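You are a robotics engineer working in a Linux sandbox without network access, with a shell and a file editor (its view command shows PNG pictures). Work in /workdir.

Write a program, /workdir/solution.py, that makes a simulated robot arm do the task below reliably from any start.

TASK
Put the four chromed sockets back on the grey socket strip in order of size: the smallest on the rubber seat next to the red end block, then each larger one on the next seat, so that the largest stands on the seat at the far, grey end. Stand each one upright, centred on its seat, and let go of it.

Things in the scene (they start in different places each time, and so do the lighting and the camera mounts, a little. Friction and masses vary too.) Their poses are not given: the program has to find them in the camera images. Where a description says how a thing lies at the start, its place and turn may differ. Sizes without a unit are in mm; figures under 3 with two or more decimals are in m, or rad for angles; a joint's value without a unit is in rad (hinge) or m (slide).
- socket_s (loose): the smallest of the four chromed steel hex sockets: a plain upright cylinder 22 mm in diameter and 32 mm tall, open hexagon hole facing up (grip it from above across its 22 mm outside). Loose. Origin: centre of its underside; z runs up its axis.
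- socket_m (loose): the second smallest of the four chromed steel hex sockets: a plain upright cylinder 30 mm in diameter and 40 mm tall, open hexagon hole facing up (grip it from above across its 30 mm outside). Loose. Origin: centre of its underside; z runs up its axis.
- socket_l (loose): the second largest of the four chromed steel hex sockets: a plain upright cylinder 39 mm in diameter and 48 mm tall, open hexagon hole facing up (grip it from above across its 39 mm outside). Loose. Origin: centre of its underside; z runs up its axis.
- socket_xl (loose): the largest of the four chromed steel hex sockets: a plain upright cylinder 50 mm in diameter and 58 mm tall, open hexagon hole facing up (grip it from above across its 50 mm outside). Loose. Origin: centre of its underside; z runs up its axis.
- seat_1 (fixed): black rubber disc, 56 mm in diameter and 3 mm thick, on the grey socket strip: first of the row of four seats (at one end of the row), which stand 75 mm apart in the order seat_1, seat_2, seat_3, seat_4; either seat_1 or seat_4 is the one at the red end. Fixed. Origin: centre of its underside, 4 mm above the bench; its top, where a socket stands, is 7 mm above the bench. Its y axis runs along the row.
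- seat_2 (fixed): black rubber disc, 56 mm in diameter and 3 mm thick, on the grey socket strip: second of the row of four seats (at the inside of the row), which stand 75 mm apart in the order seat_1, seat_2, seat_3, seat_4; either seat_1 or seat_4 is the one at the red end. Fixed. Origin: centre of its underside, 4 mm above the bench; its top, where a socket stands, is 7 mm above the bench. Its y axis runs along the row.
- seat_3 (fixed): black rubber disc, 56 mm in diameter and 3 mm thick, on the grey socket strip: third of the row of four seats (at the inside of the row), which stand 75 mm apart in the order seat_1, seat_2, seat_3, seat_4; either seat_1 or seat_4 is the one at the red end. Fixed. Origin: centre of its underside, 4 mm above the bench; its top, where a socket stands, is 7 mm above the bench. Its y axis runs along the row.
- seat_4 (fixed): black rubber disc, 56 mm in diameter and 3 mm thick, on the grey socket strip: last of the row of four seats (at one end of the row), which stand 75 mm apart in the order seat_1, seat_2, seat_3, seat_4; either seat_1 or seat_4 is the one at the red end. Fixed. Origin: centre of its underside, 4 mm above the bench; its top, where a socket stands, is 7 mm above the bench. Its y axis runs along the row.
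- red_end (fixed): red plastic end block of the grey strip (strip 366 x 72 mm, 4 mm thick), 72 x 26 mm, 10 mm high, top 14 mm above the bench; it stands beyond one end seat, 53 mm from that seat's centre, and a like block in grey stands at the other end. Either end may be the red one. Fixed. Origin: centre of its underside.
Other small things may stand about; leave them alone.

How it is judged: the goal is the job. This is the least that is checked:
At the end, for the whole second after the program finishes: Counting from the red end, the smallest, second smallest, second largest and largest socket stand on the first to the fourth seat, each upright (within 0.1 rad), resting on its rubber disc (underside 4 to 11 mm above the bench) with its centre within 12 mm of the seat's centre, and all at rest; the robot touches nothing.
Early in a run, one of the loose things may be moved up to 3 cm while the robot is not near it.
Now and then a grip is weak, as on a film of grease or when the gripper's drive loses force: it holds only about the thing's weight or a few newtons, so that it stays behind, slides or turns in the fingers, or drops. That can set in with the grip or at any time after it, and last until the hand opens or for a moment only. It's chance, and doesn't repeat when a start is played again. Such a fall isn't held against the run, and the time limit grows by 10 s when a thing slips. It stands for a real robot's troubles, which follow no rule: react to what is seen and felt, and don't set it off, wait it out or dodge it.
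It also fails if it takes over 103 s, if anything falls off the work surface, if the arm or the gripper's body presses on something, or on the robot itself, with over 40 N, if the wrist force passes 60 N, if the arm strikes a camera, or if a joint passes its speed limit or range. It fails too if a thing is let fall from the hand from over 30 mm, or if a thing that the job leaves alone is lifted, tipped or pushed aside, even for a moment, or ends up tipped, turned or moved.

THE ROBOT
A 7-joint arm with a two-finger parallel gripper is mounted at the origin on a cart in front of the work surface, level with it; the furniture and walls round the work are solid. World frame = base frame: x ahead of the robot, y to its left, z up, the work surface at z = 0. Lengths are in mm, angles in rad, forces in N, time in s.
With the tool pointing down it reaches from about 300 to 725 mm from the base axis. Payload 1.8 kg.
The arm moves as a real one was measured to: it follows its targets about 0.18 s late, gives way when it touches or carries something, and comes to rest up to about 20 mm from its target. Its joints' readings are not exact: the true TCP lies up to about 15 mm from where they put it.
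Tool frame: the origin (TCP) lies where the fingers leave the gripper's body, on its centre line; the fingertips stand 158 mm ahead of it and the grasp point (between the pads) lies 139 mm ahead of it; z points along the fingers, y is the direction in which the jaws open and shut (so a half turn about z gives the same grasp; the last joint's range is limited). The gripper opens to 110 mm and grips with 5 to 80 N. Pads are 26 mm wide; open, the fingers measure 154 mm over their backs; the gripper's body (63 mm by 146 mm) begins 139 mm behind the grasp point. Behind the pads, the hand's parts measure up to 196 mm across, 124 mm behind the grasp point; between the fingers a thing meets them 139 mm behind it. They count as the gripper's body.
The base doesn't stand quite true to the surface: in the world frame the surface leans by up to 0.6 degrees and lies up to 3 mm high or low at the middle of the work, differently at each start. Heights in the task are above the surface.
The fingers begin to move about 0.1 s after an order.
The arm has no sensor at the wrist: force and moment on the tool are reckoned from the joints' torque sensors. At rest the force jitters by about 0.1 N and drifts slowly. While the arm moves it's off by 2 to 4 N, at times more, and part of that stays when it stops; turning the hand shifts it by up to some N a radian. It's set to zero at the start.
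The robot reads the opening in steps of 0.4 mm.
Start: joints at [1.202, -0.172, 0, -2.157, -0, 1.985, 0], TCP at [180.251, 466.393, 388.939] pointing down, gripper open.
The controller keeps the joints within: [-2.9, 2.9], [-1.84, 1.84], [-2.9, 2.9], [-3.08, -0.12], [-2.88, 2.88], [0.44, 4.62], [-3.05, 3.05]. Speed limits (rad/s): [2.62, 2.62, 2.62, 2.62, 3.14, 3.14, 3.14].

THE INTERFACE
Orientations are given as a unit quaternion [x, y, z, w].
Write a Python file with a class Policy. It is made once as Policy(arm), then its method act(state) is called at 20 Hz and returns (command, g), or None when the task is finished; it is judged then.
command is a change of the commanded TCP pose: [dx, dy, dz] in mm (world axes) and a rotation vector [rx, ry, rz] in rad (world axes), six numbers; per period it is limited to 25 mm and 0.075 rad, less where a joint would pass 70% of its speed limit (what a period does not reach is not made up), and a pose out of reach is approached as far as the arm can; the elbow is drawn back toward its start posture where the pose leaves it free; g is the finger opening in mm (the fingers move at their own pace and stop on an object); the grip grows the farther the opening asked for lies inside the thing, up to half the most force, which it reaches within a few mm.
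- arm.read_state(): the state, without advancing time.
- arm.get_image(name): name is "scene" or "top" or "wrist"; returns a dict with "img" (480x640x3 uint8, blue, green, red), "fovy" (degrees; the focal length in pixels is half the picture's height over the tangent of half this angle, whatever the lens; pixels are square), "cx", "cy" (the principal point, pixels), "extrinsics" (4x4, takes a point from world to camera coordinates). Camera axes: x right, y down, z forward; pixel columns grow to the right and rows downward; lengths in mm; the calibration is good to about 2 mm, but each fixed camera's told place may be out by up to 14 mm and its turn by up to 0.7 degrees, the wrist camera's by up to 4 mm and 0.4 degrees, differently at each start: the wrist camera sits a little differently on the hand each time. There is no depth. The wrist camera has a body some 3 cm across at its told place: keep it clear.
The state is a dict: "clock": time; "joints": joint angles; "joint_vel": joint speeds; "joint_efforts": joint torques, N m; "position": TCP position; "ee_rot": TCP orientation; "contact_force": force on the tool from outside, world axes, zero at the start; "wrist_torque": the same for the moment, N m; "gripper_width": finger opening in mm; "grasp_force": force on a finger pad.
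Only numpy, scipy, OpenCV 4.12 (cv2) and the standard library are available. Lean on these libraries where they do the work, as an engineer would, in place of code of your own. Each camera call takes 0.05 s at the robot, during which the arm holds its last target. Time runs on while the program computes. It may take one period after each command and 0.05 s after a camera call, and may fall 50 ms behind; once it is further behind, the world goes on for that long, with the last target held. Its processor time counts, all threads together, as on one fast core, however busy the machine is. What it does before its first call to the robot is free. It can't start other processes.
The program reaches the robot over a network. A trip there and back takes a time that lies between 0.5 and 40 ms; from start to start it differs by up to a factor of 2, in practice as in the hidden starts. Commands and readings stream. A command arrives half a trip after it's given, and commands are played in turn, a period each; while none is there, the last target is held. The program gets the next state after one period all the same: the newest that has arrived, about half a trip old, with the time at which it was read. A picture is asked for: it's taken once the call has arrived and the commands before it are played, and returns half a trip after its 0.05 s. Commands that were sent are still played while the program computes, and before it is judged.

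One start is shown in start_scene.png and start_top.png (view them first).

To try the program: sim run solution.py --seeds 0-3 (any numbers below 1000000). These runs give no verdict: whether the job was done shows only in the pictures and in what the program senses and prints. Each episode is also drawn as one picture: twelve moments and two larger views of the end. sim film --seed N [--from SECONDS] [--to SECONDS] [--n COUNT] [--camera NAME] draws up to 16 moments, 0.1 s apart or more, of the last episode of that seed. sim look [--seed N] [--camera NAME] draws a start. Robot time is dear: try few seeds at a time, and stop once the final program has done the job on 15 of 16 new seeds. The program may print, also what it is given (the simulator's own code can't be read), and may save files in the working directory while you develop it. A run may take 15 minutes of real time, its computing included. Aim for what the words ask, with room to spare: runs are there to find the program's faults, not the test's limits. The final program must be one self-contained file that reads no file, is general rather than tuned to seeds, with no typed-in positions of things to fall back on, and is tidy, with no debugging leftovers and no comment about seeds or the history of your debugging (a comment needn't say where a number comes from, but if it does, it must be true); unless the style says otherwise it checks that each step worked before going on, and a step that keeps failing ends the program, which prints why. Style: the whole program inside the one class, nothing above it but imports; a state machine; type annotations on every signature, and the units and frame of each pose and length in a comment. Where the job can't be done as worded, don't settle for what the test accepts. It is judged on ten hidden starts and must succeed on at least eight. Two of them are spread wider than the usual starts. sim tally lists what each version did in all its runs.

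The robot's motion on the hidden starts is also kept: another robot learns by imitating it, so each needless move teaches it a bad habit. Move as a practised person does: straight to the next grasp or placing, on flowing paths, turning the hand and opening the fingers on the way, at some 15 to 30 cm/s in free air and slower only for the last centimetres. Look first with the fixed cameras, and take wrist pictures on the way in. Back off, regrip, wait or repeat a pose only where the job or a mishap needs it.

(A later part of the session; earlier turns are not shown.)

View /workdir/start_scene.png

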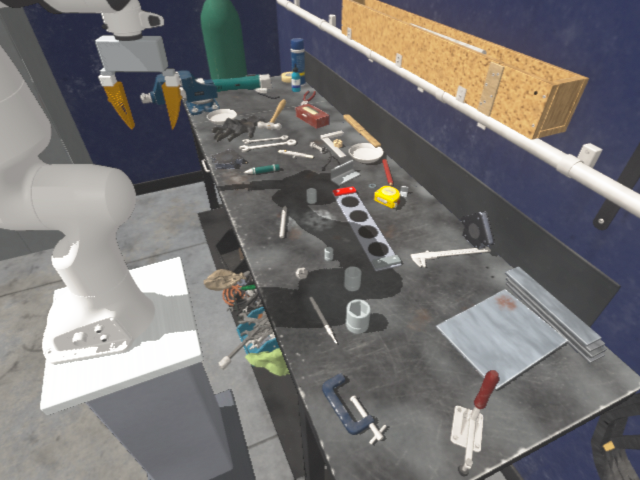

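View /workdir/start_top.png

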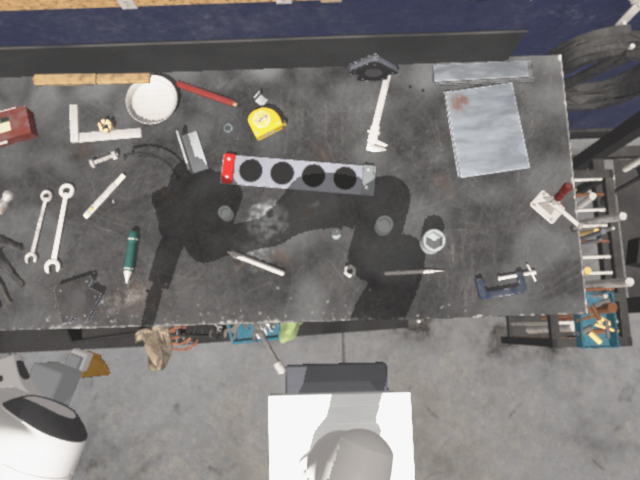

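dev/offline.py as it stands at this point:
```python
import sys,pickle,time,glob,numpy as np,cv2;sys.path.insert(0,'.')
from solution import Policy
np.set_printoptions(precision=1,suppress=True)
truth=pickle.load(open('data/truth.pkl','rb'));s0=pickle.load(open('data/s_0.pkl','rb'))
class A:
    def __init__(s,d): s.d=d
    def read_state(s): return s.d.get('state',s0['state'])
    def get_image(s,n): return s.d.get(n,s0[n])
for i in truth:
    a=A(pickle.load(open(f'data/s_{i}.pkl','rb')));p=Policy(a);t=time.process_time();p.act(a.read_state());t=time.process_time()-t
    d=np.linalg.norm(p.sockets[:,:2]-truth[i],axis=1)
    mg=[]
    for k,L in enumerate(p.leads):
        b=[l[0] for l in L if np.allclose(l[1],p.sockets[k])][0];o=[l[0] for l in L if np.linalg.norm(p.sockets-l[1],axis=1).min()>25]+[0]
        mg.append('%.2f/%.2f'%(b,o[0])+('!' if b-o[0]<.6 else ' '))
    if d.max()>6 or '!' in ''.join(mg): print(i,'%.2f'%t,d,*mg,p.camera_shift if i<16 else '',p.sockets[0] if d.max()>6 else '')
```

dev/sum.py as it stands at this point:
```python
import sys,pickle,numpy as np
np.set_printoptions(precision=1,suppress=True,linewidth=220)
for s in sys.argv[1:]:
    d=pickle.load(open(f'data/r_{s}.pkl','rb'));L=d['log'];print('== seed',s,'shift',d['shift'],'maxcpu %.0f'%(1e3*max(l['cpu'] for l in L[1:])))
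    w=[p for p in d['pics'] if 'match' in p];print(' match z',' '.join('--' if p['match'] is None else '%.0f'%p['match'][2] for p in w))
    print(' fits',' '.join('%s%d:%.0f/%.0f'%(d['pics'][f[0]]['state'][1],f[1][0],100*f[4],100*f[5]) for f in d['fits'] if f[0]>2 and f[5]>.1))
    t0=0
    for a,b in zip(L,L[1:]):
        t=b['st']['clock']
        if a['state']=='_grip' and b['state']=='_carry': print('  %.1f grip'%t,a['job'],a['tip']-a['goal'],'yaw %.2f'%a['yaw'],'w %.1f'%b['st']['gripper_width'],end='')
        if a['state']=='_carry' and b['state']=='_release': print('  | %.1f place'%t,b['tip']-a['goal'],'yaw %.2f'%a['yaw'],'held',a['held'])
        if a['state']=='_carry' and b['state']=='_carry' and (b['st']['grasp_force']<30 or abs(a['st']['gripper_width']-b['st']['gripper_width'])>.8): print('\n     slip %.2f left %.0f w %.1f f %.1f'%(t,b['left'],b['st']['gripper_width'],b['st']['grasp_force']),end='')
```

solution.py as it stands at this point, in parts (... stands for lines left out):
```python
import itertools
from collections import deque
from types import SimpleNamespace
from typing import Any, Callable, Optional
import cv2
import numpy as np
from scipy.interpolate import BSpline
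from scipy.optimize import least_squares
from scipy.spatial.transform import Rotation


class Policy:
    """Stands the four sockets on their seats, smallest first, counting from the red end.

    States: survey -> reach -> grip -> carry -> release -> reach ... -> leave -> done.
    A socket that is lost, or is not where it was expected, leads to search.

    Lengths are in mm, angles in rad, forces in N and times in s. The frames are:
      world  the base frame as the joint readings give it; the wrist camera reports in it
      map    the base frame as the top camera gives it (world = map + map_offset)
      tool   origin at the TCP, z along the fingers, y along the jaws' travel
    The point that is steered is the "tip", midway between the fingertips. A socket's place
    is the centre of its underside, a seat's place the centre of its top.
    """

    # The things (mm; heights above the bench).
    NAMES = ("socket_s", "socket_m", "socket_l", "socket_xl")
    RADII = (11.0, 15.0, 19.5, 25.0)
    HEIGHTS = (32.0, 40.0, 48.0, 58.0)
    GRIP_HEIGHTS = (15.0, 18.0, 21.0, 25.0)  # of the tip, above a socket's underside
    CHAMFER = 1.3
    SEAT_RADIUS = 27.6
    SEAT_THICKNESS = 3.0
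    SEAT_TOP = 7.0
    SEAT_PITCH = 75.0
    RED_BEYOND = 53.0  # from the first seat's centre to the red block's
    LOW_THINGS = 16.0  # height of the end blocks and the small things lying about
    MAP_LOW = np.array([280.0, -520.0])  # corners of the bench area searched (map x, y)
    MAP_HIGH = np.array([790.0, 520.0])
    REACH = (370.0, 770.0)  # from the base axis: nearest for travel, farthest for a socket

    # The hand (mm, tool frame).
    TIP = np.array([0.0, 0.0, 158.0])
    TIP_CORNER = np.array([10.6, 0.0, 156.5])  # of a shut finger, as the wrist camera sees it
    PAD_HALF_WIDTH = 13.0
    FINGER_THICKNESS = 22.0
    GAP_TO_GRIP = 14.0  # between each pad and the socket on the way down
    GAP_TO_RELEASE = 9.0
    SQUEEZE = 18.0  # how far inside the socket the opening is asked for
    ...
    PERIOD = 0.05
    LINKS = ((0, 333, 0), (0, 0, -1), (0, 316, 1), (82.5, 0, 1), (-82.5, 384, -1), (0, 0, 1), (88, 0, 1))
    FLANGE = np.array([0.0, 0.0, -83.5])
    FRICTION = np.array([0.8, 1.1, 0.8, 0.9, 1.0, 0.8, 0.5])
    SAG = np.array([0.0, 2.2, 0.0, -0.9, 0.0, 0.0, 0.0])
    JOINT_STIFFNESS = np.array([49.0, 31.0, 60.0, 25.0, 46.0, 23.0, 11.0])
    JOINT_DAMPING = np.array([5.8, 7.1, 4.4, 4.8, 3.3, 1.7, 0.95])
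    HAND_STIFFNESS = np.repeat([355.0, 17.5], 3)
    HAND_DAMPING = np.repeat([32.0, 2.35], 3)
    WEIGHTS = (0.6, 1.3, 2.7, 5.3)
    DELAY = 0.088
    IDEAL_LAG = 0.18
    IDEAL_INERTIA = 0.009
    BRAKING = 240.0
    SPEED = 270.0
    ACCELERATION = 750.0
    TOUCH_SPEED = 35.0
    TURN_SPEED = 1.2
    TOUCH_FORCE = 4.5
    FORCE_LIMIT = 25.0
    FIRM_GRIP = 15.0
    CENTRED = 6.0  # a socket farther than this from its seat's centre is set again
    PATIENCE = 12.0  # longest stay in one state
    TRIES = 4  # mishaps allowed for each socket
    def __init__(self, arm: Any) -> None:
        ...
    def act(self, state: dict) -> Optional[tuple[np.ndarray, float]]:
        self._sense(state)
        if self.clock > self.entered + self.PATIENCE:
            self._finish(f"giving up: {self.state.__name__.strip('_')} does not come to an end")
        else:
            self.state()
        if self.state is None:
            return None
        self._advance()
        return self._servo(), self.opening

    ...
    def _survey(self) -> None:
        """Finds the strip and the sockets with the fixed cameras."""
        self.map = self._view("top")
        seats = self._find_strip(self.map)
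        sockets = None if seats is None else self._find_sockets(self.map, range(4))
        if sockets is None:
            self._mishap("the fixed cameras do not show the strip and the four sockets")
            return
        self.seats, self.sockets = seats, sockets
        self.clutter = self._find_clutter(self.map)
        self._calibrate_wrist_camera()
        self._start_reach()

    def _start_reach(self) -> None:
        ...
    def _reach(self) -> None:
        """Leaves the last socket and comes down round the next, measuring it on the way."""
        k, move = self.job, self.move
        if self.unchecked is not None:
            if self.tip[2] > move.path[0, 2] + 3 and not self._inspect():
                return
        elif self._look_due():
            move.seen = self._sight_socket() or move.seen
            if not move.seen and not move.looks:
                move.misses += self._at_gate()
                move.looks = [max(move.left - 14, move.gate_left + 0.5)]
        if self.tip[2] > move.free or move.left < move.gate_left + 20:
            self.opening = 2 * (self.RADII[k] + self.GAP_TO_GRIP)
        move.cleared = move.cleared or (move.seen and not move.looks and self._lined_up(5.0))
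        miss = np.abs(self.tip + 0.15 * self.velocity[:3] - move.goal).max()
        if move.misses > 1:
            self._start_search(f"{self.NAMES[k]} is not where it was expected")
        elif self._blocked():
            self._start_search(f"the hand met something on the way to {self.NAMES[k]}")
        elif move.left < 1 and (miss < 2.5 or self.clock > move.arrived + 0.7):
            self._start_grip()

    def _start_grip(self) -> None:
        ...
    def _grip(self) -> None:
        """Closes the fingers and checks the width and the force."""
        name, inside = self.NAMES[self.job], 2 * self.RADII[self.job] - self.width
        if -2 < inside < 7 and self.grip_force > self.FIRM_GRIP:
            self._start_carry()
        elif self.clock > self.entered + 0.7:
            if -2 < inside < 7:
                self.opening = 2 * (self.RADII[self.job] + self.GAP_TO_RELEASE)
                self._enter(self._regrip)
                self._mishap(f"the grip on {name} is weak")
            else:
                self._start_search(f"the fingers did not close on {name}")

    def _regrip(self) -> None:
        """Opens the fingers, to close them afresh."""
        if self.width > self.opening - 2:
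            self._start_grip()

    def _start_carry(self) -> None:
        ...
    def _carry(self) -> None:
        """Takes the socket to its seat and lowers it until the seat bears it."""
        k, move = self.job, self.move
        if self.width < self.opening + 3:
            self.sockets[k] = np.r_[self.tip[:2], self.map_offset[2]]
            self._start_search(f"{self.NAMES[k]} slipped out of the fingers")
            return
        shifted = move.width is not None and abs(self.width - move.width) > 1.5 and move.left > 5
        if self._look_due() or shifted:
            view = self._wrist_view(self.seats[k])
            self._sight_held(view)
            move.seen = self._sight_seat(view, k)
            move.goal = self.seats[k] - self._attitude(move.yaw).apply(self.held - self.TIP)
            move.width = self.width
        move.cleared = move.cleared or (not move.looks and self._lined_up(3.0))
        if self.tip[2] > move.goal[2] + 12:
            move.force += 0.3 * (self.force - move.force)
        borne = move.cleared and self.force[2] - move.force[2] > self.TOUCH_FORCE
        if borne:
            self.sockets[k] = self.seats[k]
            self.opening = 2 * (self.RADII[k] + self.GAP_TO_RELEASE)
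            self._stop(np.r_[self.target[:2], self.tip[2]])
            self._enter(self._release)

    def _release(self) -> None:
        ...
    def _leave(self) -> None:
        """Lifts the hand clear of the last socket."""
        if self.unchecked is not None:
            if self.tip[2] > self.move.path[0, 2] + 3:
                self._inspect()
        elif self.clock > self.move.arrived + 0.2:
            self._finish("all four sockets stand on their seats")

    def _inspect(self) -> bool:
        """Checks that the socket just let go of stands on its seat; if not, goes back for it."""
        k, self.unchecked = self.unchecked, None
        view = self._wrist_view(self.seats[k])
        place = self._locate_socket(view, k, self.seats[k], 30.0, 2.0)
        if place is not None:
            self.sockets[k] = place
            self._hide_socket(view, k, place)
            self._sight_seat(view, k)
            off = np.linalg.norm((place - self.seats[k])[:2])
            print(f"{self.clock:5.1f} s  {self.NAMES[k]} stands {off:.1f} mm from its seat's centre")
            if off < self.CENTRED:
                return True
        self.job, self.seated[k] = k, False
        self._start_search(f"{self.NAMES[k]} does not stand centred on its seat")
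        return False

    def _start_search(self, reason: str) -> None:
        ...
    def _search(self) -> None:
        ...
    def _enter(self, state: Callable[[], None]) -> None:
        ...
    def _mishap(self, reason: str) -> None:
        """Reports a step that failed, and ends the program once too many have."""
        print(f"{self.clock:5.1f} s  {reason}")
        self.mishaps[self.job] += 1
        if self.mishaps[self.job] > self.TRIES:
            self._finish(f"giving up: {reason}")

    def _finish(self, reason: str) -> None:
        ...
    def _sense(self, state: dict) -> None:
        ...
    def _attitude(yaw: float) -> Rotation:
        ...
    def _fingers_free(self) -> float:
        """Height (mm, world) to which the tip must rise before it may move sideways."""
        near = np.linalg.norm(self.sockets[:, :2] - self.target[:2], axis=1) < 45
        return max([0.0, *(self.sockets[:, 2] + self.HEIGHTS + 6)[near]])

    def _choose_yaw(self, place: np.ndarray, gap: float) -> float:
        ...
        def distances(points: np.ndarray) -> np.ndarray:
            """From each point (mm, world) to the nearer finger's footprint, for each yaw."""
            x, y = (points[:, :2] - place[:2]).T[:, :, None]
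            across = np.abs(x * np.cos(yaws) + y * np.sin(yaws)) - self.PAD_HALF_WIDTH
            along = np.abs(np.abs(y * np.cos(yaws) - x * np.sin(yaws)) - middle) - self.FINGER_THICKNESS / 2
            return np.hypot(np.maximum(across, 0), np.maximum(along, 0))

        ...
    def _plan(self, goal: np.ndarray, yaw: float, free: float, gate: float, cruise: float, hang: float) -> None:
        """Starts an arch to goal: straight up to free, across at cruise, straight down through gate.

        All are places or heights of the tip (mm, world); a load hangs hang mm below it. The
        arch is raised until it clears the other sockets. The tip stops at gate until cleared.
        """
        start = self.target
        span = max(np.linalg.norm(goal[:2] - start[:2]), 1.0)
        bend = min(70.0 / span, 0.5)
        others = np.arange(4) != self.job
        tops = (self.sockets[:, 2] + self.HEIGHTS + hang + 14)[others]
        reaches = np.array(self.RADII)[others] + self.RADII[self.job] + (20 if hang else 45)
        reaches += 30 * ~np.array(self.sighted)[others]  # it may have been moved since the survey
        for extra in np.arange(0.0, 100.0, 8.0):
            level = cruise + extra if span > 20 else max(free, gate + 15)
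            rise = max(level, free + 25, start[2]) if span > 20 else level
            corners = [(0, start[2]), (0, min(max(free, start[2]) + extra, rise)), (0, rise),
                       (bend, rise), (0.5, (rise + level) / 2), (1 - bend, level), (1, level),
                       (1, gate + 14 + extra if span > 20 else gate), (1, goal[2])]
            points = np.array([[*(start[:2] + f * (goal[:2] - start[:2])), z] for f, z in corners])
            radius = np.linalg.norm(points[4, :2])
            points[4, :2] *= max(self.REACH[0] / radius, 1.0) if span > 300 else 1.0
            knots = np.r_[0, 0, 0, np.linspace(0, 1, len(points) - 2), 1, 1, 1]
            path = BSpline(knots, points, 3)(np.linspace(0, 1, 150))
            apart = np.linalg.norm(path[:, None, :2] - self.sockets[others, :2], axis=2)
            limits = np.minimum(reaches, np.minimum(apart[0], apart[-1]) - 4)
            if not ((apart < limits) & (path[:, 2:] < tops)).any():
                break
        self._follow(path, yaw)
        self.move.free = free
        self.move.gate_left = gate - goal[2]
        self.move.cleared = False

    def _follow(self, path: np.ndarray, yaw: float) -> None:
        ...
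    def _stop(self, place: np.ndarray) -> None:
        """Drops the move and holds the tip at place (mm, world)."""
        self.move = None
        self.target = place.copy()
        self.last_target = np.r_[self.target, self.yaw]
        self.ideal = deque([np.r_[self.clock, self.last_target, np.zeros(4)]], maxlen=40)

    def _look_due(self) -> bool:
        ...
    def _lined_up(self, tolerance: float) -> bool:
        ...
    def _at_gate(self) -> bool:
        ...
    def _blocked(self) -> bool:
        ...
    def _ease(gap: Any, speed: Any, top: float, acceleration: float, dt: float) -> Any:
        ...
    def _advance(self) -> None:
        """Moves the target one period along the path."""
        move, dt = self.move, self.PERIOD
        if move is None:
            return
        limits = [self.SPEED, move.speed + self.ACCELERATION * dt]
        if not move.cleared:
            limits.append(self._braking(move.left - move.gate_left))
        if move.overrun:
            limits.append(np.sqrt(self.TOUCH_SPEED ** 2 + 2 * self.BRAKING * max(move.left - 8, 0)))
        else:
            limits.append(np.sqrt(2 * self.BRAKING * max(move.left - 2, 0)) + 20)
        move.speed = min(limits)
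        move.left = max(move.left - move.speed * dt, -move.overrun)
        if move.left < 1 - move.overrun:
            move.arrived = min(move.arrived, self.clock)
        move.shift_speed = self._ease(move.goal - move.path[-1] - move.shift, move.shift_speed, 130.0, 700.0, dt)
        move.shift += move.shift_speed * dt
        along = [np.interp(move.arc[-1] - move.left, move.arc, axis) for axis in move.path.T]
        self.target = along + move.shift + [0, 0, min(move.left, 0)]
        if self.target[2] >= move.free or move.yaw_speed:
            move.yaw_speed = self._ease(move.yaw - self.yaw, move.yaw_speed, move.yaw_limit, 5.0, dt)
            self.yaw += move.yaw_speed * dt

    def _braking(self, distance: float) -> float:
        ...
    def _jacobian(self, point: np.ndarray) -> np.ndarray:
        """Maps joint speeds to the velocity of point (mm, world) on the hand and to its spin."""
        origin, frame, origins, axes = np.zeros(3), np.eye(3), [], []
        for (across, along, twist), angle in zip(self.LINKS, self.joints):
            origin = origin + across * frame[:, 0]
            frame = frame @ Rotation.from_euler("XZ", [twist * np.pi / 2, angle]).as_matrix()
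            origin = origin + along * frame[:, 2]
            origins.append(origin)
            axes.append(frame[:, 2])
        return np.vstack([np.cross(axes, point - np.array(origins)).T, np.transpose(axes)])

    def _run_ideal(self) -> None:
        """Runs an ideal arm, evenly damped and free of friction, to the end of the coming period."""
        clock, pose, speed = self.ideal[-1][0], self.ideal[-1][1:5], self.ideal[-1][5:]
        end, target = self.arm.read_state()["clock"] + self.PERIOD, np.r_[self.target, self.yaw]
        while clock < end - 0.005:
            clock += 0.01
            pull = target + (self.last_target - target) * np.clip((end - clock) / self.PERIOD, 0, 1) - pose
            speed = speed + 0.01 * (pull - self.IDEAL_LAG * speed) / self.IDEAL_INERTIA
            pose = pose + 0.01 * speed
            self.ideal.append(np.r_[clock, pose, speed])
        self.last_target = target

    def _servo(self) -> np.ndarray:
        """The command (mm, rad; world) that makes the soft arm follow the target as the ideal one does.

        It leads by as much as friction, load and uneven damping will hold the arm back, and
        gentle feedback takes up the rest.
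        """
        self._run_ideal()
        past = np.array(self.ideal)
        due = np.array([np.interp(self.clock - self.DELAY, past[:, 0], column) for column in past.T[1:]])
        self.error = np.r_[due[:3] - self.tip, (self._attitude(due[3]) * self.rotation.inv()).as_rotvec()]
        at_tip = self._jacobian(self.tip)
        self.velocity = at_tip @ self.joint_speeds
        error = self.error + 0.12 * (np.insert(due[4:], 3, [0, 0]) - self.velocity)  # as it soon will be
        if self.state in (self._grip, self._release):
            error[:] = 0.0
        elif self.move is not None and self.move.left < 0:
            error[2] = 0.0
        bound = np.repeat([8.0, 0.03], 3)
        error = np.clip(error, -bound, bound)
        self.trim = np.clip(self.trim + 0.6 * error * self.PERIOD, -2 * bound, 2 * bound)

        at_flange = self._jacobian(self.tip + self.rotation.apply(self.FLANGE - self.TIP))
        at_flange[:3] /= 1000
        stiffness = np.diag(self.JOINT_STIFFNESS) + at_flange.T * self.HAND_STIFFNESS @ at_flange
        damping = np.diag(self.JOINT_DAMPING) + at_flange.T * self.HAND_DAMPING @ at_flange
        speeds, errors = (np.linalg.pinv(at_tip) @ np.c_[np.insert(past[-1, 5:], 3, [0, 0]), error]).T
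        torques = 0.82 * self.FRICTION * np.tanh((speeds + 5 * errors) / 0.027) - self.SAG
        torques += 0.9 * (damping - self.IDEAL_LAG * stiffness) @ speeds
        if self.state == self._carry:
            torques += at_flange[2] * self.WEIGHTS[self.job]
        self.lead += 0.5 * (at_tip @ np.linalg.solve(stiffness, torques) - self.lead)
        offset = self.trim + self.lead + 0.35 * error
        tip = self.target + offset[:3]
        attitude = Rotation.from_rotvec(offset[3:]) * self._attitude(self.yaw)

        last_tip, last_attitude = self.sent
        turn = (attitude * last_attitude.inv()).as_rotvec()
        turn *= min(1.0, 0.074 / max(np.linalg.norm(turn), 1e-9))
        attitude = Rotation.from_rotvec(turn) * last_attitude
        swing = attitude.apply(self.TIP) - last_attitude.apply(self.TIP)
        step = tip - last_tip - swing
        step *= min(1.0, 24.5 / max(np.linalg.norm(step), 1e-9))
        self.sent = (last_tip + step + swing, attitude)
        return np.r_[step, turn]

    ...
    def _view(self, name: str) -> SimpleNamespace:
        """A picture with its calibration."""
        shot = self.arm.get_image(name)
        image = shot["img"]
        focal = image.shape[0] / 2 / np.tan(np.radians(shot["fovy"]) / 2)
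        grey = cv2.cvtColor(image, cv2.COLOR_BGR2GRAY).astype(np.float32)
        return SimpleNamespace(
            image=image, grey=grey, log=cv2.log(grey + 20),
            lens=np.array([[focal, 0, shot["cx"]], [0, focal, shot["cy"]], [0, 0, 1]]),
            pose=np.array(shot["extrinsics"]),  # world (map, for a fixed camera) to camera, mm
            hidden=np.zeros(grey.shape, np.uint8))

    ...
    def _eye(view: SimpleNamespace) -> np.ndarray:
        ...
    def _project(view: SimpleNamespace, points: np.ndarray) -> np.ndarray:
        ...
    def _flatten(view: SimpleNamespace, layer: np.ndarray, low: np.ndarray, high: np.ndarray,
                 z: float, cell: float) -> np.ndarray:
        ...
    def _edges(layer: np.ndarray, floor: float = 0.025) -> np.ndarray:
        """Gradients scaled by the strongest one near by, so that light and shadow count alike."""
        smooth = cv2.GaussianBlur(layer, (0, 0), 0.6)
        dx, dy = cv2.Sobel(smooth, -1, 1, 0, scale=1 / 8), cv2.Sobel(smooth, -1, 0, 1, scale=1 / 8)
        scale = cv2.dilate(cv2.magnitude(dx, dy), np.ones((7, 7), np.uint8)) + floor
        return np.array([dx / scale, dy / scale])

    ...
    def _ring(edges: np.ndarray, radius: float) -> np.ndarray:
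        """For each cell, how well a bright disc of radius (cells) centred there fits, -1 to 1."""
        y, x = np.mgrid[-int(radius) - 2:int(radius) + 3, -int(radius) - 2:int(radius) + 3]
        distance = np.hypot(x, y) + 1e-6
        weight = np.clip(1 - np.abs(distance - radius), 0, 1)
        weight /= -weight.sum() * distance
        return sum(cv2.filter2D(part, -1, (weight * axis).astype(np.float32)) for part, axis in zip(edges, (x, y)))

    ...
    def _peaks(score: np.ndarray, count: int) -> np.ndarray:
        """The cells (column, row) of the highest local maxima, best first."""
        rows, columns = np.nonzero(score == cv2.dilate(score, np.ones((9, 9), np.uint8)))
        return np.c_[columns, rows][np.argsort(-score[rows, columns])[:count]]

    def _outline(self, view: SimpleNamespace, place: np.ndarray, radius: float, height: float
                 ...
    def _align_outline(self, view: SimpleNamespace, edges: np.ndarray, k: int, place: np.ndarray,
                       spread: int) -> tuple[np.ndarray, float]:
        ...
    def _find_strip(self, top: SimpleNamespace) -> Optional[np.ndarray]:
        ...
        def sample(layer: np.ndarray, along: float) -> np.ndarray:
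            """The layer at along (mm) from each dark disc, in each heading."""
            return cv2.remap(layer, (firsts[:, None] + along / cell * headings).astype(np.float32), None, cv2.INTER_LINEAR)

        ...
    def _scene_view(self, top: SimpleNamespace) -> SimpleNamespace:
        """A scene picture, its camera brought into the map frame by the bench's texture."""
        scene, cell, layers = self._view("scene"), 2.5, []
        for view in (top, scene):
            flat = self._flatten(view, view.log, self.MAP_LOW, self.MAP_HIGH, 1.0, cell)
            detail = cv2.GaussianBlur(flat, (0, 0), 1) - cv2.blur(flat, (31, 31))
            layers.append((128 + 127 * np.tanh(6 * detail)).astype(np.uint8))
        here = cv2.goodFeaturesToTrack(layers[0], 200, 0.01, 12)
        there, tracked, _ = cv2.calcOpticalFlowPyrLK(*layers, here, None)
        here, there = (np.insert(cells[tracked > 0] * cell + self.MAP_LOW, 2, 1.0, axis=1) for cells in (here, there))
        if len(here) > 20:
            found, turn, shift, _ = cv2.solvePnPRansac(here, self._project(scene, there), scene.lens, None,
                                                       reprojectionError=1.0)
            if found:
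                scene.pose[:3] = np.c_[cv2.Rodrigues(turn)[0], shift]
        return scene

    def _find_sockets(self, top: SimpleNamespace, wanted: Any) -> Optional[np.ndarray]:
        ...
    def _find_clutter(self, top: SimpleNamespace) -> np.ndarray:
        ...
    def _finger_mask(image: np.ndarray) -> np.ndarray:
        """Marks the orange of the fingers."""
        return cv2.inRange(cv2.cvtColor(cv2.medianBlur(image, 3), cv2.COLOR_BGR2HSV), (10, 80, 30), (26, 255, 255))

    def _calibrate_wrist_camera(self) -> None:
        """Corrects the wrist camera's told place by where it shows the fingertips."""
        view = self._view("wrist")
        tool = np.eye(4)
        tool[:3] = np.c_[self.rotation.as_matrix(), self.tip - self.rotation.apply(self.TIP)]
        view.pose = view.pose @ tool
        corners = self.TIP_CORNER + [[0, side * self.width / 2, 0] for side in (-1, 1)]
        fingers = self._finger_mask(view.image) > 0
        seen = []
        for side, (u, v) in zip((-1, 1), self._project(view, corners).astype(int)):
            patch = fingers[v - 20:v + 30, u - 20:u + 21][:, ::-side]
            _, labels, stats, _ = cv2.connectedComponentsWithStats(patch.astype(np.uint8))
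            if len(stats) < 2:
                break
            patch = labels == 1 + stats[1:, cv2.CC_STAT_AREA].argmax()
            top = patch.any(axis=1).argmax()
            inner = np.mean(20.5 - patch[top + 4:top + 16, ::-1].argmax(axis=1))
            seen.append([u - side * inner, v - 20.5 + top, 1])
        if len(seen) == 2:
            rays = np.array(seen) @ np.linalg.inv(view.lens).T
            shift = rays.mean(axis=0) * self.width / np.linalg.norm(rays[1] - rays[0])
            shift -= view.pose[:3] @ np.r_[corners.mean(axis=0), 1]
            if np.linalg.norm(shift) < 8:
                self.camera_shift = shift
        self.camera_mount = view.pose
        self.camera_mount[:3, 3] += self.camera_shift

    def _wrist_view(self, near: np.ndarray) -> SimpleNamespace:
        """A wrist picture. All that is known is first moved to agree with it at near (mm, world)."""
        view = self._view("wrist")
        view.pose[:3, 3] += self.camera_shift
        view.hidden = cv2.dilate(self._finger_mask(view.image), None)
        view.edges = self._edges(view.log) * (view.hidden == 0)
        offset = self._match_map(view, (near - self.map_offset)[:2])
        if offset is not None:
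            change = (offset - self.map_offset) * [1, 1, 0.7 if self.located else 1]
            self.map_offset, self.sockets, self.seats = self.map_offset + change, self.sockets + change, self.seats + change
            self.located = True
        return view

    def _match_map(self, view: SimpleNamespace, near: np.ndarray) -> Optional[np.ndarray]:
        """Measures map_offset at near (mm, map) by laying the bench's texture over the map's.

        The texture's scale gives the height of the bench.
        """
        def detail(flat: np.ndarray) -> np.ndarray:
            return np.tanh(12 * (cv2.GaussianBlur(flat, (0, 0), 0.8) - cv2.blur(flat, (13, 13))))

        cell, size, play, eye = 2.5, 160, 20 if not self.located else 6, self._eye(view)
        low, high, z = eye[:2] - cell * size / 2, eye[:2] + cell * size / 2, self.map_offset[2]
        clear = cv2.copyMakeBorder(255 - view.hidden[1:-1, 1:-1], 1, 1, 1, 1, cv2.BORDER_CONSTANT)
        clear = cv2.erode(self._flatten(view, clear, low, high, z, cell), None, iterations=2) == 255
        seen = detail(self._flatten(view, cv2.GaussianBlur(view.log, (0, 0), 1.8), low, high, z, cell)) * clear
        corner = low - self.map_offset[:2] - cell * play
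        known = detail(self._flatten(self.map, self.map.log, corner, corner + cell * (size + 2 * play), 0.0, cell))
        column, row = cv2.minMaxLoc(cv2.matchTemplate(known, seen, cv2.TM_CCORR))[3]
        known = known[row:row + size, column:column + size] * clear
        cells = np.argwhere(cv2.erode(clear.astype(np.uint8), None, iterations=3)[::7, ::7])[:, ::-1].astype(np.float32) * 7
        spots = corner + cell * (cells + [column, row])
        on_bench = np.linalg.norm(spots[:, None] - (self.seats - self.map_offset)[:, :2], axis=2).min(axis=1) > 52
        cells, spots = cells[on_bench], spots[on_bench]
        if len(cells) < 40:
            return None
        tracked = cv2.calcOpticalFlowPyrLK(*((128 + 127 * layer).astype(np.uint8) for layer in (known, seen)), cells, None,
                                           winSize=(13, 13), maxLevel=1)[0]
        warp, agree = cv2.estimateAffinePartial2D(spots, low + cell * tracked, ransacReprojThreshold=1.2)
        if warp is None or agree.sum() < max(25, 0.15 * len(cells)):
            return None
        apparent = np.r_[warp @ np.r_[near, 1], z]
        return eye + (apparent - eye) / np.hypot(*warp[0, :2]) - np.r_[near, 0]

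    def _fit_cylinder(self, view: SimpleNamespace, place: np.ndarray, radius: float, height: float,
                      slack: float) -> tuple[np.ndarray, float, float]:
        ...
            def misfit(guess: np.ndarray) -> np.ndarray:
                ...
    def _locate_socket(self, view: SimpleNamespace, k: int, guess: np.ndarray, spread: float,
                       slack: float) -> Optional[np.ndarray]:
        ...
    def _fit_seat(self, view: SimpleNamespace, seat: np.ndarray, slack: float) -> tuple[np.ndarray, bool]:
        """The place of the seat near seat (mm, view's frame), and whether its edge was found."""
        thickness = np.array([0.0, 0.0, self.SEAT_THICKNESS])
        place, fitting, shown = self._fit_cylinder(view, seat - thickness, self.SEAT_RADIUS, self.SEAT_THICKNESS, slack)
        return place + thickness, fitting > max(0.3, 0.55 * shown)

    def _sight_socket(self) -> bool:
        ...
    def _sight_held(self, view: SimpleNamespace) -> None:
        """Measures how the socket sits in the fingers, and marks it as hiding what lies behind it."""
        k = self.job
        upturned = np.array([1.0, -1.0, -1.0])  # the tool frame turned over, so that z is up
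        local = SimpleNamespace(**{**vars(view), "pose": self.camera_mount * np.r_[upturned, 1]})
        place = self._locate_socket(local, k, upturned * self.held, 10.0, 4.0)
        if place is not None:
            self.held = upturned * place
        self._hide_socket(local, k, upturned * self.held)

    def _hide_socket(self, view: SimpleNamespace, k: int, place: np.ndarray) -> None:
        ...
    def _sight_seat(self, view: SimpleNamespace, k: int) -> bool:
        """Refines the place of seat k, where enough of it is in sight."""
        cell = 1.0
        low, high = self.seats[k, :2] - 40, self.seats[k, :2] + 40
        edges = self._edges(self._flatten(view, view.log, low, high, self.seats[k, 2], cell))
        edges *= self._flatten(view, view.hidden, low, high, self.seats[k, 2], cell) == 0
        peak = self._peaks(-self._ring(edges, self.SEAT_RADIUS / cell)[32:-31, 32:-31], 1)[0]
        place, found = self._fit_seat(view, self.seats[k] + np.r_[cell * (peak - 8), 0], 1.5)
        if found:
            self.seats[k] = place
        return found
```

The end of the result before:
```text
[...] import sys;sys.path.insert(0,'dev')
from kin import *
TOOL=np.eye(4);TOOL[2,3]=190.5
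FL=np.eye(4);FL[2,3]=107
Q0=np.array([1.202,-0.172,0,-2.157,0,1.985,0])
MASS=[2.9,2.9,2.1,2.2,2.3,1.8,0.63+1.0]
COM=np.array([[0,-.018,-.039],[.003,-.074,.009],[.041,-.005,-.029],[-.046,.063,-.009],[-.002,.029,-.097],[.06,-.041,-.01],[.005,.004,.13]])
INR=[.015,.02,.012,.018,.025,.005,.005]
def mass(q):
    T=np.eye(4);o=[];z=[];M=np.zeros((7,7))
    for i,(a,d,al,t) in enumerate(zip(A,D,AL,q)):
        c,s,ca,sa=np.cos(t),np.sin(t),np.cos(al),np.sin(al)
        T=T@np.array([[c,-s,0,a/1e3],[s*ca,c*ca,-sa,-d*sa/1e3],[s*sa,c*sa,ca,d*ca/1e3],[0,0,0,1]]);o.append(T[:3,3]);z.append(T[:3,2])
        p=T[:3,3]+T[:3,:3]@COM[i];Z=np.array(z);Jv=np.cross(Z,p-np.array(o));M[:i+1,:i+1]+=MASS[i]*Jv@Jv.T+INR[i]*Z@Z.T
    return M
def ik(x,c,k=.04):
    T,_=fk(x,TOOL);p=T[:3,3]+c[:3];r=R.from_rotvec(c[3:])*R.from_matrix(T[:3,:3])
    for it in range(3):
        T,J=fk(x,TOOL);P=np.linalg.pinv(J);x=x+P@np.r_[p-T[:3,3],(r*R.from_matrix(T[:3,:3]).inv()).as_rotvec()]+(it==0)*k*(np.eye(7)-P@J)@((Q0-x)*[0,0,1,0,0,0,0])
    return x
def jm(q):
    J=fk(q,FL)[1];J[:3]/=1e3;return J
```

```bash
cd /workdir && cat > solution.py <<'E'
import itertools
from collections import deque
from types import SimpleNamespace
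from typing import Any, Callable, Optional

import cv2
import numpy as np
from scipy.interpolate import BSpline
from scipy.optimize import least_squares
from scipy.spatial.transform import Rotation


class Policy:
    """Stands the four sockets on their seats, smallest first, counting from the red end.

    States: survey -> reach -> grip -> carry -> release -> reach ... -> leave.
    A weak grip leads to regrip, a socket that is lost or not as expected to search. One that
    has fallen over is laid on its seat and given a quarter turn there:
    release -> lean -> grip -> carry -> release -> search.

    Lengths are in mm, angles in rad, forces in N and times in s. The frames are:
      world  the base frame as the joint readings give it; the wrist camera reports in it
      map    the base frame as the top camera gives it (world = map + map_offset)
      tool   origin at the TCP, z along the fingers, y along the jaws' travel
    The point that is steered is the "tip", midway between the fingertips. A socket's place
    is the point beneath its middle on which it rests, a seat's place the centre of its top.
    """

    # The things (mm; heights are above the bench).
    NAMES = ("socket_s", "socket_m", "socket_l", "socket_xl")
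    RADII = (11.0, 15.0, 19.5, 25.0)
    HEIGHTS = (32.0, 40.0, 48.0, 58.0)
    WEIGHTS = (0.6, 1.3, 2.7, 5.3)  # N, roughly
    GOOD_FITS = (0.6, 0.55, 0.5, 0.5)  # share of the outline in sight that must fit the picture
    CHAMFER = 1.3  # of a socket's edges
    SEAT_RADIUS = 27.6  # as its edge shows in the pictures
    SEAT_THICKNESS = 3.0
    SEAT_TOP = 7.0
    SEAT_PITCH = 75.0
    STRIP_SIZE = (366.0, 72.0)
    RED_BEYOND = 53.0  # from the first seat's centre to the red block's
    LOW_THINGS = 16.0  # height of the end blocks and the small things lying about
    MAP_LOW = np.array([280.0, -520.0])  # corners of the bench area searched (map x, y)
    MAP_HIGH = np.array([790.0, 520.0])

    # The hand (mm, tool frame).
    TIP = np.array([0.0, 0.0, 158.0])
    TIP_CORNER = np.array([10.6, 0.0, 156.5])  # of a shut finger, as the wrist camera sees it
    FLANGE = np.array([0.0, 0.0, -83.5])
    PAD_HALF_WIDTH = 13.0
    FINGER_THICKNESS = 22.0
    FULL_OPENING = 110.0
    GRIP_HEIGHTS = (15.0, 18.0, 21.0, 25.0)  # of the tip above the place of a standing socket
    LYING_GRIP_HEIGHTS = (4.0, 7.0, 11.0, 15.0)  # and of a lying one
    GAP_TO_GRIP = 14.0  # between each pad and the socket on the way down
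    GAP_TO_RELEASE = 9.0
    SQUEEZE = 18.0  # how far inside the socket the opening is asked for

    # A model of the arm. Each link: mm across and along its joint's axis, twist in quarter turns.
    LINKS = ((0, 333, 0), (0, 0, -1), (0, 316, 1), (82.5, 0, 1), (-82.5, 384, -1), (0, 0, 1), (88, 0, 1))
    FRICTION = np.array([0.8, 1.1, 0.8, 0.9, 1.0, 0.8, 0.5])  # N m
    SAG = np.array([0.0, 2.2, 0.0, -0.9, 0.0, 0.0, 0.0])  # N m of its weight left unborne
    START_SAG = np.array([1.0, 0.0, -4.5])  # of the tip from its first target (mm, world)
    JOINT_STIFFNESS = np.array([49.0, 31.0, 60.0, 25.0, 46.0, 23.0, 11.0])  # N m/rad
    JOINT_DAMPING = np.array([5.8, 7.1, 4.4, 4.8, 3.3, 1.7, 0.95])  # N m s/rad
    HAND_STIFFNESS = np.repeat([355.0, 17.5], 3)  # at the flange: N/m, N m/rad
    HAND_DAMPING = np.repeat([32.0, 2.35], 3)  # N s/m, N m s/rad
    DELAY = 0.088  # s from a command to the first reading of its effect
    IDEAL_LAG = 0.18  # s, damping over stiffness of the ideal arm
    IDEAL_INERTIA = 0.009  # s^2, its mass over stiffness

    # The motion.
    PERIOD = 0.05  # s
    NEAREST, FARTHEST = 370.0, 770.0  # mm from the base axis: for travel, for a socket
    SPEED = 270.0  # mm/s
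    TOUCH_SPEED = 35.0  # mm/s
    TURN_SPEED = 1.2  # rad/s
    ACCELERATION = 750.0  # mm/s^2
    BRAKING = 240.0  # mm/s^2, toward the end of a move
    OVERRUN = 22.0  # mm the tip may go on below its goal, feeling for the seat
    SEARCH_HEIGHTS = (100.0, 250.0)  # mm, of the tip above the bench

    # The checks.
    TOUCH_FORCE = 4.5  # N
    FORCE_LIMIT = 25.0  # N
    FIRM_GRIP = 15.0  # N
    CENTRED = 6.0  # mm; a socket farther than this from its seat's centre is set again
    PATIENCE = 12.0  # s, longest stay in one state
    TRIES = 5  # mishaps allowed for each socket

    def __init__(self, arm: Any) -> None:
        cv2.setNumThreads(1)
        self.arm = arm
        self.state: Optional[Callable[[], None]] = self._survey
        self.job = 0  # index of the socket being worked on
        self.mishaps = [0] * 4
        self.seated = [False] * 4
        self.unchecked: Optional[int] = None  # socket let go of but not yet inspected
        self.dropped = False  # whether a socket has fallen, so that any may have been upset
        self.heading: Optional[float] = None  # of the job's open end if it lies (rad, world)
        self.inverted = False  # whether the job stands on its open end
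        self.open_side = 1.0  # sign of the tool's x toward a lying socket's open end
        self.held = np.zeros(3)  # place of the held socket (mm, tool)
        self.search_heights: list[float] = []  # still to be tried (mm above the bench)

        self.sockets = np.zeros((4, 3))  # places (mm, world)
        self.sighted = [False] * 4  # whether the wrist camera has measured each socket
        self.leads: list[list[np.ndarray]] = []  # other places each might stand at (mm, map)
        self.seats = np.zeros((4, 3))  # places from the red end on (mm, world)
        self.clutter = np.zeros((0, 2))  # points on small things (mm, map)
        self.map: Optional[SimpleNamespace] = None  # the top camera's view
        self.map_offset = np.zeros(3)  # mm; its z is the height of the bench (world)
        self.located = False  # whether map_offset has been measured yet
        self.camera_shift = np.zeros(3)  # mm, wrist camera axes
        self.camera_mount = np.eye(4)  # tool to wrist camera (mm)

        self._sense(arm.read_state())
        self.entered = self.clock  # when the state began
        self.opening = self.FULL_OPENING  # mm
        heading = self.rotation.apply([1, 0, 0])
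        self.yaw = np.arctan2(heading[1], heading[0])  # heading the tool's x should have now (world)
        self.lean = 0.0  # how far the hand should now lean toward that heading
        self.sent = (self.tip - self.START_SAG, self._attitude(self.yaw))  # last ordered (tip, world)
        self.velocity = np.zeros(6)  # of the tip and the hand's spin (mm/s, rad/s; world)
        self.error = np.zeros(6)  # of the arm against the ideal one (mm, rad; world)
        self.trim = np.zeros(6)  # that error's integral (mm, rad; world)
        self.lead = np.zeros(6)  # of the command over the target (mm, rad; world)
        self._stop(self.tip)

    def act(self, state: dict[str, Any]) -> Optional[tuple[np.ndarray, float]]:
        self._sense(state)
        if self.clock > self.entered + self.PATIENCE:
            self._finish(f"giving up: {self.state.__name__.strip('_')} does not come to an end")
        else:
            self.state()
        if self.state is None:
            return None
        self._advance()
        return self._servo(), self.opening

    # ------------------------------------------------------------------ states

    def _survey(self) -> None:
        """Finds the strip and the sockets with the fixed cameras."""
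        self.map = self._view("top")
        if self._find_strip() and self._find_sockets():
            self._find_clutter()
            self._calibrate_wrist_camera()
            self._start_reach()
        else:
            self._mishap("the fixed cameras do not show the strip and the four sockets")

    def _start_next(self) -> None:
        """Goes for the first socket not yet seated, or leaves if there is none."""
        if all(self.seated):
            clear = np.r_[self.target[:2], max(self._fingers_free() + 45, self.target[2])]  # mm, world
            self._follow(np.array([self.target, clear]), self.yaw)
            self._enter(self._leave)
        else:
            self.job = self.seated.index(False)
            self._start_reach()

    def _start_reach(self) -> None:
        rim = self.sockets[self.job, 2] + self.HEIGHTS[self.job]  # mm, world
        self._plan(self._grip_point(), self._grip_yaw(),
                   free=self._fingers_free(), gate=rim + 8, cruise=rim + 66, hang=0.0)
        self.move.looks = [150.0, 58.0]
        self._enter(self._reach)

    def _reach(self) -> None:
        """Leaves the last socket and comes down round the next, measuring it on the way."""
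        name, move = self.NAMES[self.job], self.move
        if self.unchecked is not None:
            if self.tip[2] > move.path[0, 2] + 3 and not self._inspect():
                return
        elif self._look_due():
            move.seen = self._sight_socket() or move.seen
            if not move.seen and not move.looks:
                move.misses += self._at_gate()
                move.looks = [max(move.left - 14, move.gate_left + 0.5)]
        if self.tip[2] > move.free or move.left < move.gate_left + 20:
            self._open(self.GAP_TO_GRIP if self.heading is None else self.GAP_TO_RELEASE)
        move.cleared = move.cleared or (move.seen and not move.looks and self._lined_up(5.0))
        if move.misses > 1:
            self._start_search(f"{name} is not where it was expected")
        elif self._blocked():
            self._start_search(f"the hand met something on the way to {name}")
        elif self._arrived():
            self._start_grip()

    def _start_grip(self) -> None:
        self.opening = 2 * self.RADII[self.job] - self.SQUEEZE
        self._enter(self._grip)

    def _grip(self) -> None:
        """Closes the fingers and checks the width and the force."""
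        name, on_socket = self.NAMES[self.job], -2 < 2 * self.RADII[self.job] - self.width < 9
        if on_socket and self.grip_force > self.FIRM_GRIP:
            if self.move.lean:
                self._start_quarter_turn()
            else:
                self.held = self.TIP + [0, 0, self.tip[2] - self.sockets[self.job, 2]]
                self._start_carry()
        elif self.clock > self.entered + 0.7:
            if on_socket:
                self._open(self.GAP_TO_RELEASE)
                self._enter(self._regrip)
                self._mishap(f"the grip on {name} is weak")
            else:
                self._start_search(f"the fingers did not close on {name}")

    def _regrip(self) -> None:
        """Opens the fingers, to close them afresh."""
        if self.width > self.opening - 2:
            self._start_grip()

    def _start_carry(self) -> None:
        seat, hang = self.seats[self.job], self.held[2] - self.TIP[2]  # mm, world; mm below the tip
        if self._upright():
            yaw = self._choose_yaw(seat, self.GAP_TO_RELEASE)
        else:  # at the strip, the arm can lean the hand both ways only across its own plane
            bearing = np.arctan2(seat[1], seat[0])
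            yaw = bearing + np.copysign(np.pi / 2, self.yaw - bearing)
        self._plan(seat + [0, 0, hang], yaw, free=self.tip[2] + self.LOW_THINGS,
                   gate=seat[2] + 10 + hang, cruise=seat[2] + 46 + hang, hang=hang)
        self.move.looks = [self.move.left - 55, 60.0] if self.move.left > 160 else [60.0]
        self.move.overrun = self.OVERRUN
        self._enter(self._carry)

    def _carry(self) -> None:
        """Takes the socket to its seat and lowers it until the seat bears it."""
        k, move = self.job, self.move
        if self.width < self.opening + 3:
            self.sockets[k] = np.r_[self.tip[:2] - 0.1 * self.velocity[:2], self.map_offset[2]]
            self.dropped = True
            self._start_search(f"{self.NAMES[k]} slipped out of the fingers")
            return
        slid = move.width is not None and abs(self.width - move.width) > 1.5 and move.left > 5
        if self._look_due() or slid:
            view = self._wrist_view(self.seats[k])
            if self.heading is None:
                self._sight_held(view)
                self._sight_seat(view, k)
            move.goal = self.seats[k] - self._attitude(move.yaw).apply(self.held - self.TIP)
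            move.width = self.width
        move.cleared = move.cleared or (not move.looks and self._lined_up(3.0))
        if self.tip[2] > move.goal[2] + 12 and (move.cleared or not self._blocked()):
            move.force += 0.3 * (self.force - move.force)  # the force reading drifts under way
        borne = move.cleared and self.force[2] - move.force[2] > self.TOUCH_FORCE
        if borne or self.clock > move.arrived + 0.3:  # a weak grip slides down the socket unfelt
            self.sockets[k] = self.seats[k]
            self._open(self.GAP_TO_RELEASE)
            self._stop(np.r_[self.target[:2], self.tip[2]])
            self._enter(self._release)
        elif self._blocked() and not move.lean:
            self._stop(self.tip)
            self._start_carry()
            self._mishap(f"{self.NAMES[k]} met something on the way")

    def _release(self) -> None:
        """Waits for the fingers to come off the socket."""
        k = self.job
        if self.width < 2 * self.RADII[k] + 2:
            return
        if abs(self.lean) > 0.1:
            self._start_search()
        elif self._upright():
            self.seated[k], self.unchecked = True, k
            self._start_next()
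        else:
            self._start_lean()

    def _start_lean(self) -> None:
        k = self.job
        middle = self.HEIGHTS[k] / 2 if self.inverted else self.RADII[k]  # mm above the seat
        goal = np.r_[self.target[:2], self.seats[k, 2] + middle + 2]  # mm, world
        self._hop(goal, goal[2] + 8, self.open_side * np.pi / 4)
        self._enter(self._lean)

    def _lean(self) -> None:
        """Leans the open hand toward the end of the socket that is to come uppermost."""
        self.move.cleared = self.move.cleared or self._lined_up(5.0)
        if self._blocked():
            self._start_search(f"the hand met something while leaning over {self.NAMES[self.job]}")
        elif self._arrived():
            self._start_grip()

    def _start_quarter_turn(self) -> None:
        radius, half, seat = self.RADII[self.job], self.HEIGHTS[self.job] / 2, self.seats[self.job]
        goal = seat + [0, 0, radius if self.inverted else half]  # mm, world
        self._hop(goal, seat[2] + np.hypot(radius, half) + 14, -self.move.lean)
        self.move.overrun = self.OVERRUN
        self._enter(self._carry)

    def _leave(self) -> None:
        """Lifts the hand clear of the last socket."""
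        if self.unchecked is not None:
            if self.tip[2] > self.move.path[0, 2] + 3:
                self._inspect()
        elif self.clock > self.move.arrived + 0.2:
            self._finish("all four sockets stand on their seats")

    def _inspect(self) -> bool:
        """Checks that the socket just let go of stands on its seat; if not, goes back for it."""
        k, self.unchecked = self.unchecked, None
        view = self._wrist_view(self.seats[k])
        found = self._locate_standing(view, k, self.seats[k], 30.0, 2.0)
        if found and self._is_seated(view, k, found.place):
            return True
        self.job, self.seated[k] = k, False
        if found:
            self._stop(self.tip + 0.15 * self.velocity[:3])
            self._start_reach()
            self._mishap(f"{self.NAMES[k]} is not centred on its seat")
        else:
            self.dropped = True
            self._start_search(f"{self.NAMES[k]} is not seen standing on its seat")
        return False

    def _start_search(self, mishap: Optional[str] = None) -> None:
        self._stop(self.tip + 0.15 * self.velocity[:3])
        self._open(self.GAP_TO_GRIP)
        self.search_heights = list(self.SEARCH_HEIGHTS)
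        self._rise_to_look()
        if mishap:
            self._mishap(mishap)

    def _rise_to_look(self) -> None:
        """Starts up to the next search height, over where the socket should be."""
        above = np.r_[self.sockets[self.job, :2], self.map_offset[2] + self.search_heights.pop(0)]  # mm, world
        above[:2] -= self._attitude(self.yaw).apply([15, 0, 0])[:2]  # the fingers hide what lies behind them
        corner = np.r_[self.target[:2], above[2]]
        spline = BSpline([0, 0, 0, 0, 1, 1, 1, 1], np.array([self.target, corner, corner, above]), 3)
        self._follow(spline(np.linspace(0, 1, 40)), self.yaw)
        self.move.free = self.target[2] + 8
        self._enter(self._search)

    def _search(self) -> None:
        """Looks for the socket from above, to see where and how it has come to rest."""
        k = self.job
        if self.tip[2] > self.map_offset[2] + max(self.HEIGHTS) + 15:
            self.opening = self.FULL_OPENING
        if not self._arrived() or self.clock < self.entered + 0.6:
            return
        view = self._wrist_view(self.sockets[k])
        if self._find_again(view):
            self.seated[k] = self._upright() and self._is_seated(view, k, self.sockets[k])
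            self._check_neighbours(view)
            if self.seated[k]:
                self._start_next()
            else:
                self._start_reach()
        elif not self.sighted[k] and self.leads[k]:
            self.sockets[k] = self.leads[k].pop(0) + self.map_offset
            self._start_reach()
        elif self.search_heights:
            self._rise_to_look()
        else:
            self._finish(f"giving up: {self.NAMES[k]} is not in sight")

    def _upright(self) -> bool:
        return self.heading is None and not self.inverted

    def _open(self, gap: float) -> None:
        """Opens the fingers to gap (mm) on each side of the socket."""
        self.opening = 2 * (self.RADII[self.job] + gap)

    def _enter(self, state: Callable[[], None]) -> None:
        self.state, self.entered = state, self.clock

    def _report(self, news: str) -> None:
        print(f"{self.clock:5.1f} s  {news}")

    def _mishap(self, reason: str) -> None:
        """Reports a step that failed, and ends the program once too many have."""
        self.mishaps[self.job] += 1
        if self.mishaps[self.job] > self.TRIES:
            self._finish(f"giving up: {reason}")
        else:
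            self._report(reason)

    def _finish(self, reason: str) -> None:
        self._report(reason)
        self.state = None

    # ------------------------------------------------------------------ planning

    def _sense(self, state: dict[str, Any]) -> None:
        self.clock = state["clock"]
        self.joints, self.joint_speeds = state["joints"], state["joint_vel"]
        self.rotation = Rotation.from_quat(state["ee_rot"])  # tool to world
        self.tip = state["position"] + self.rotation.apply(self.TIP)  # mm, world
        self.force = np.asarray(state["contact_force"])  # N, world
        self.width = state["gripper_width"]  # mm
        self.grip_force = state["grasp_force"]  # N

    @staticmethod
    def _attitude(yaw: float, lean: float = 0.0) -> Rotation:
        """Tool to world, for fingers down, the tool's x heading along yaw and the hand leaning that way."""
        return Rotation.from_euler("xyz", [np.pi, lean, yaw])

    def _fingers_free(self) -> float:
        """Height (mm, world) to which the tip must rise before it may move sideways."""
        near = np.linalg.norm(self.sockets[:, :2] - self.target[:2], axis=1) < 45
        return max([0.0, *(self.sockets[:, 2] + self.HEIGHTS + 6)[near]])

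    def _grip_point(self) -> np.ndarray:
        """Where the tip grips the socket (mm, world)."""
        heights = self.GRIP_HEIGHTS if self.heading is None else self.LYING_GRIP_HEIGHTS
        return self.sockets[self.job] + [0, 0, heights[self.job]]

    def _grip_yaw(self) -> float:
        """The yaw (world) at which to grip the socket; a lying one is gripped across its axis."""
        place = self.sockets[self.job]
        if self.heading is None:
            return self._choose_yaw(place, self.GAP_TO_GRIP)
        middle = 0.8 * np.arctan2(place[1], place[0]) + 0.2 * self.yaw
        yaw = middle + (self.heading - middle + np.pi / 2) % np.pi - np.pi / 2
        self.open_side = np.sign(np.cos(self.heading - yaw))
        return yaw

    def _choose_yaw(self, place: np.ndarray, gap: float) -> float:
        """The least turn that keeps the fingers clear, open by gap (mm) round the socket at place (mm, world)."""
        k = self.job
        bearing = np.arctan2(place[1], place[0])
        yaws = bearing + np.linspace(-1.6, 1.6, 65)
        middle = self.RADII[k] + gap + self.FINGER_THICKNESS / 2  # of a finger (mm, tool y)

        def distances(points: np.ndarray) -> np.ndarray:
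            """From each point (mm, world) to the nearer finger's footprint, for each yaw."""
            x, y = (points[:, :2] - place[:2]).T[:, :, None]
            across = np.abs(x * np.cos(yaws) + y * np.sin(yaws)) - self.PAD_HALF_WIDTH
            along = np.abs(np.abs(y * np.cos(yaws) - x * np.sin(yaws)) - middle) - self.FINGER_THICKNESS / 2
            return np.hypot(np.maximum(across, 0), np.maximum(along, 0))

        others = np.arange(4) != k
        room = distances(self.sockets[others]) - np.array(self.RADII)[others, None]
        cost = np.abs(yaws - self.yaw) + 0.6 * (yaws - bearing) ** 2
        cost += 0.5 * np.maximum(12 - room, 0).sum(axis=0)
        clutter = self.clutter + self.map_offset[:2]
        clutter = clutter[np.linalg.norm(clutter - place[:2], axis=1) < 90]
        cost += 0.08 * np.clip(1 - distances(clutter) / 8, 0, 1).sum(axis=0)
        return float(yaws[cost.argmin()])

    def _plan(self, goal: np.ndarray, yaw: float, free: float, gate: float, cruise: float, hang: float) -> None:
        """Starts an arch to goal: straight up to free, across at cruise, straight down through gate.

        All are places or heights of the tip (mm, world); a load hangs hang mm below it. The
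        arch is raised until it clears the other sockets. The tip stops at gate until cleared.
        """
        start = self.target
        span = max(np.linalg.norm(goal[:2] - start[:2]), 1.0)
        bend = min(70.0 / span, 0.5)
        others = np.arange(4) != self.job
        tops = (self.sockets[:, 2] + self.HEIGHTS + hang + 14)[others]
        reaches = np.array(self.RADII)[others] + self.RADII[self.job] + (20 if hang else 45)
        reaches += 30 * ~np.array(self.sighted)[others]  # it may have been moved since the survey
        for extra in np.arange(0.0, 100.0, 8.0):
            level = cruise + extra if span > 20 else max(free, gate + 15)
            rise = max(level, free + 25, start[2]) if span > 20 else max(level, start[2])
            corners = [(0, start[2]), (0, min(max(free, start[2]) + extra, rise)), (0, rise),
                       (bend, rise), (0.5, (rise + level) / 2), (1 - bend, level), (1, level),
                       (1, gate + 14 + extra if span > 20 else gate), (1, goal[2])]
            points = np.array([[*(start[:2] + share * (goal[:2] - start[:2])), z] for share, z in corners])
            if span > 300:
                points[4, :2] *= max(self.NEAREST / np.linalg.norm(points[4, :2]), 1.0)
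            knots = np.r_[0, 0, 0, np.linspace(0, 1, len(points) - 2), 1, 1, 1]
            path = BSpline(knots, points, 3)(np.linspace(0, 1, 150))
            apart = np.linalg.norm(path[:, None, :2] - self.sockets[others, :2], axis=2)
            limits = np.minimum(reaches, np.minimum(apart[0], apart[-1]) - 4)
            if not ((apart < limits) & (path[:, 2:] < tops)).any():
                break
        self._follow(path, yaw)
        self.move.free, self.move.gate_left, self.move.cleared = free, gate - goal[2], False

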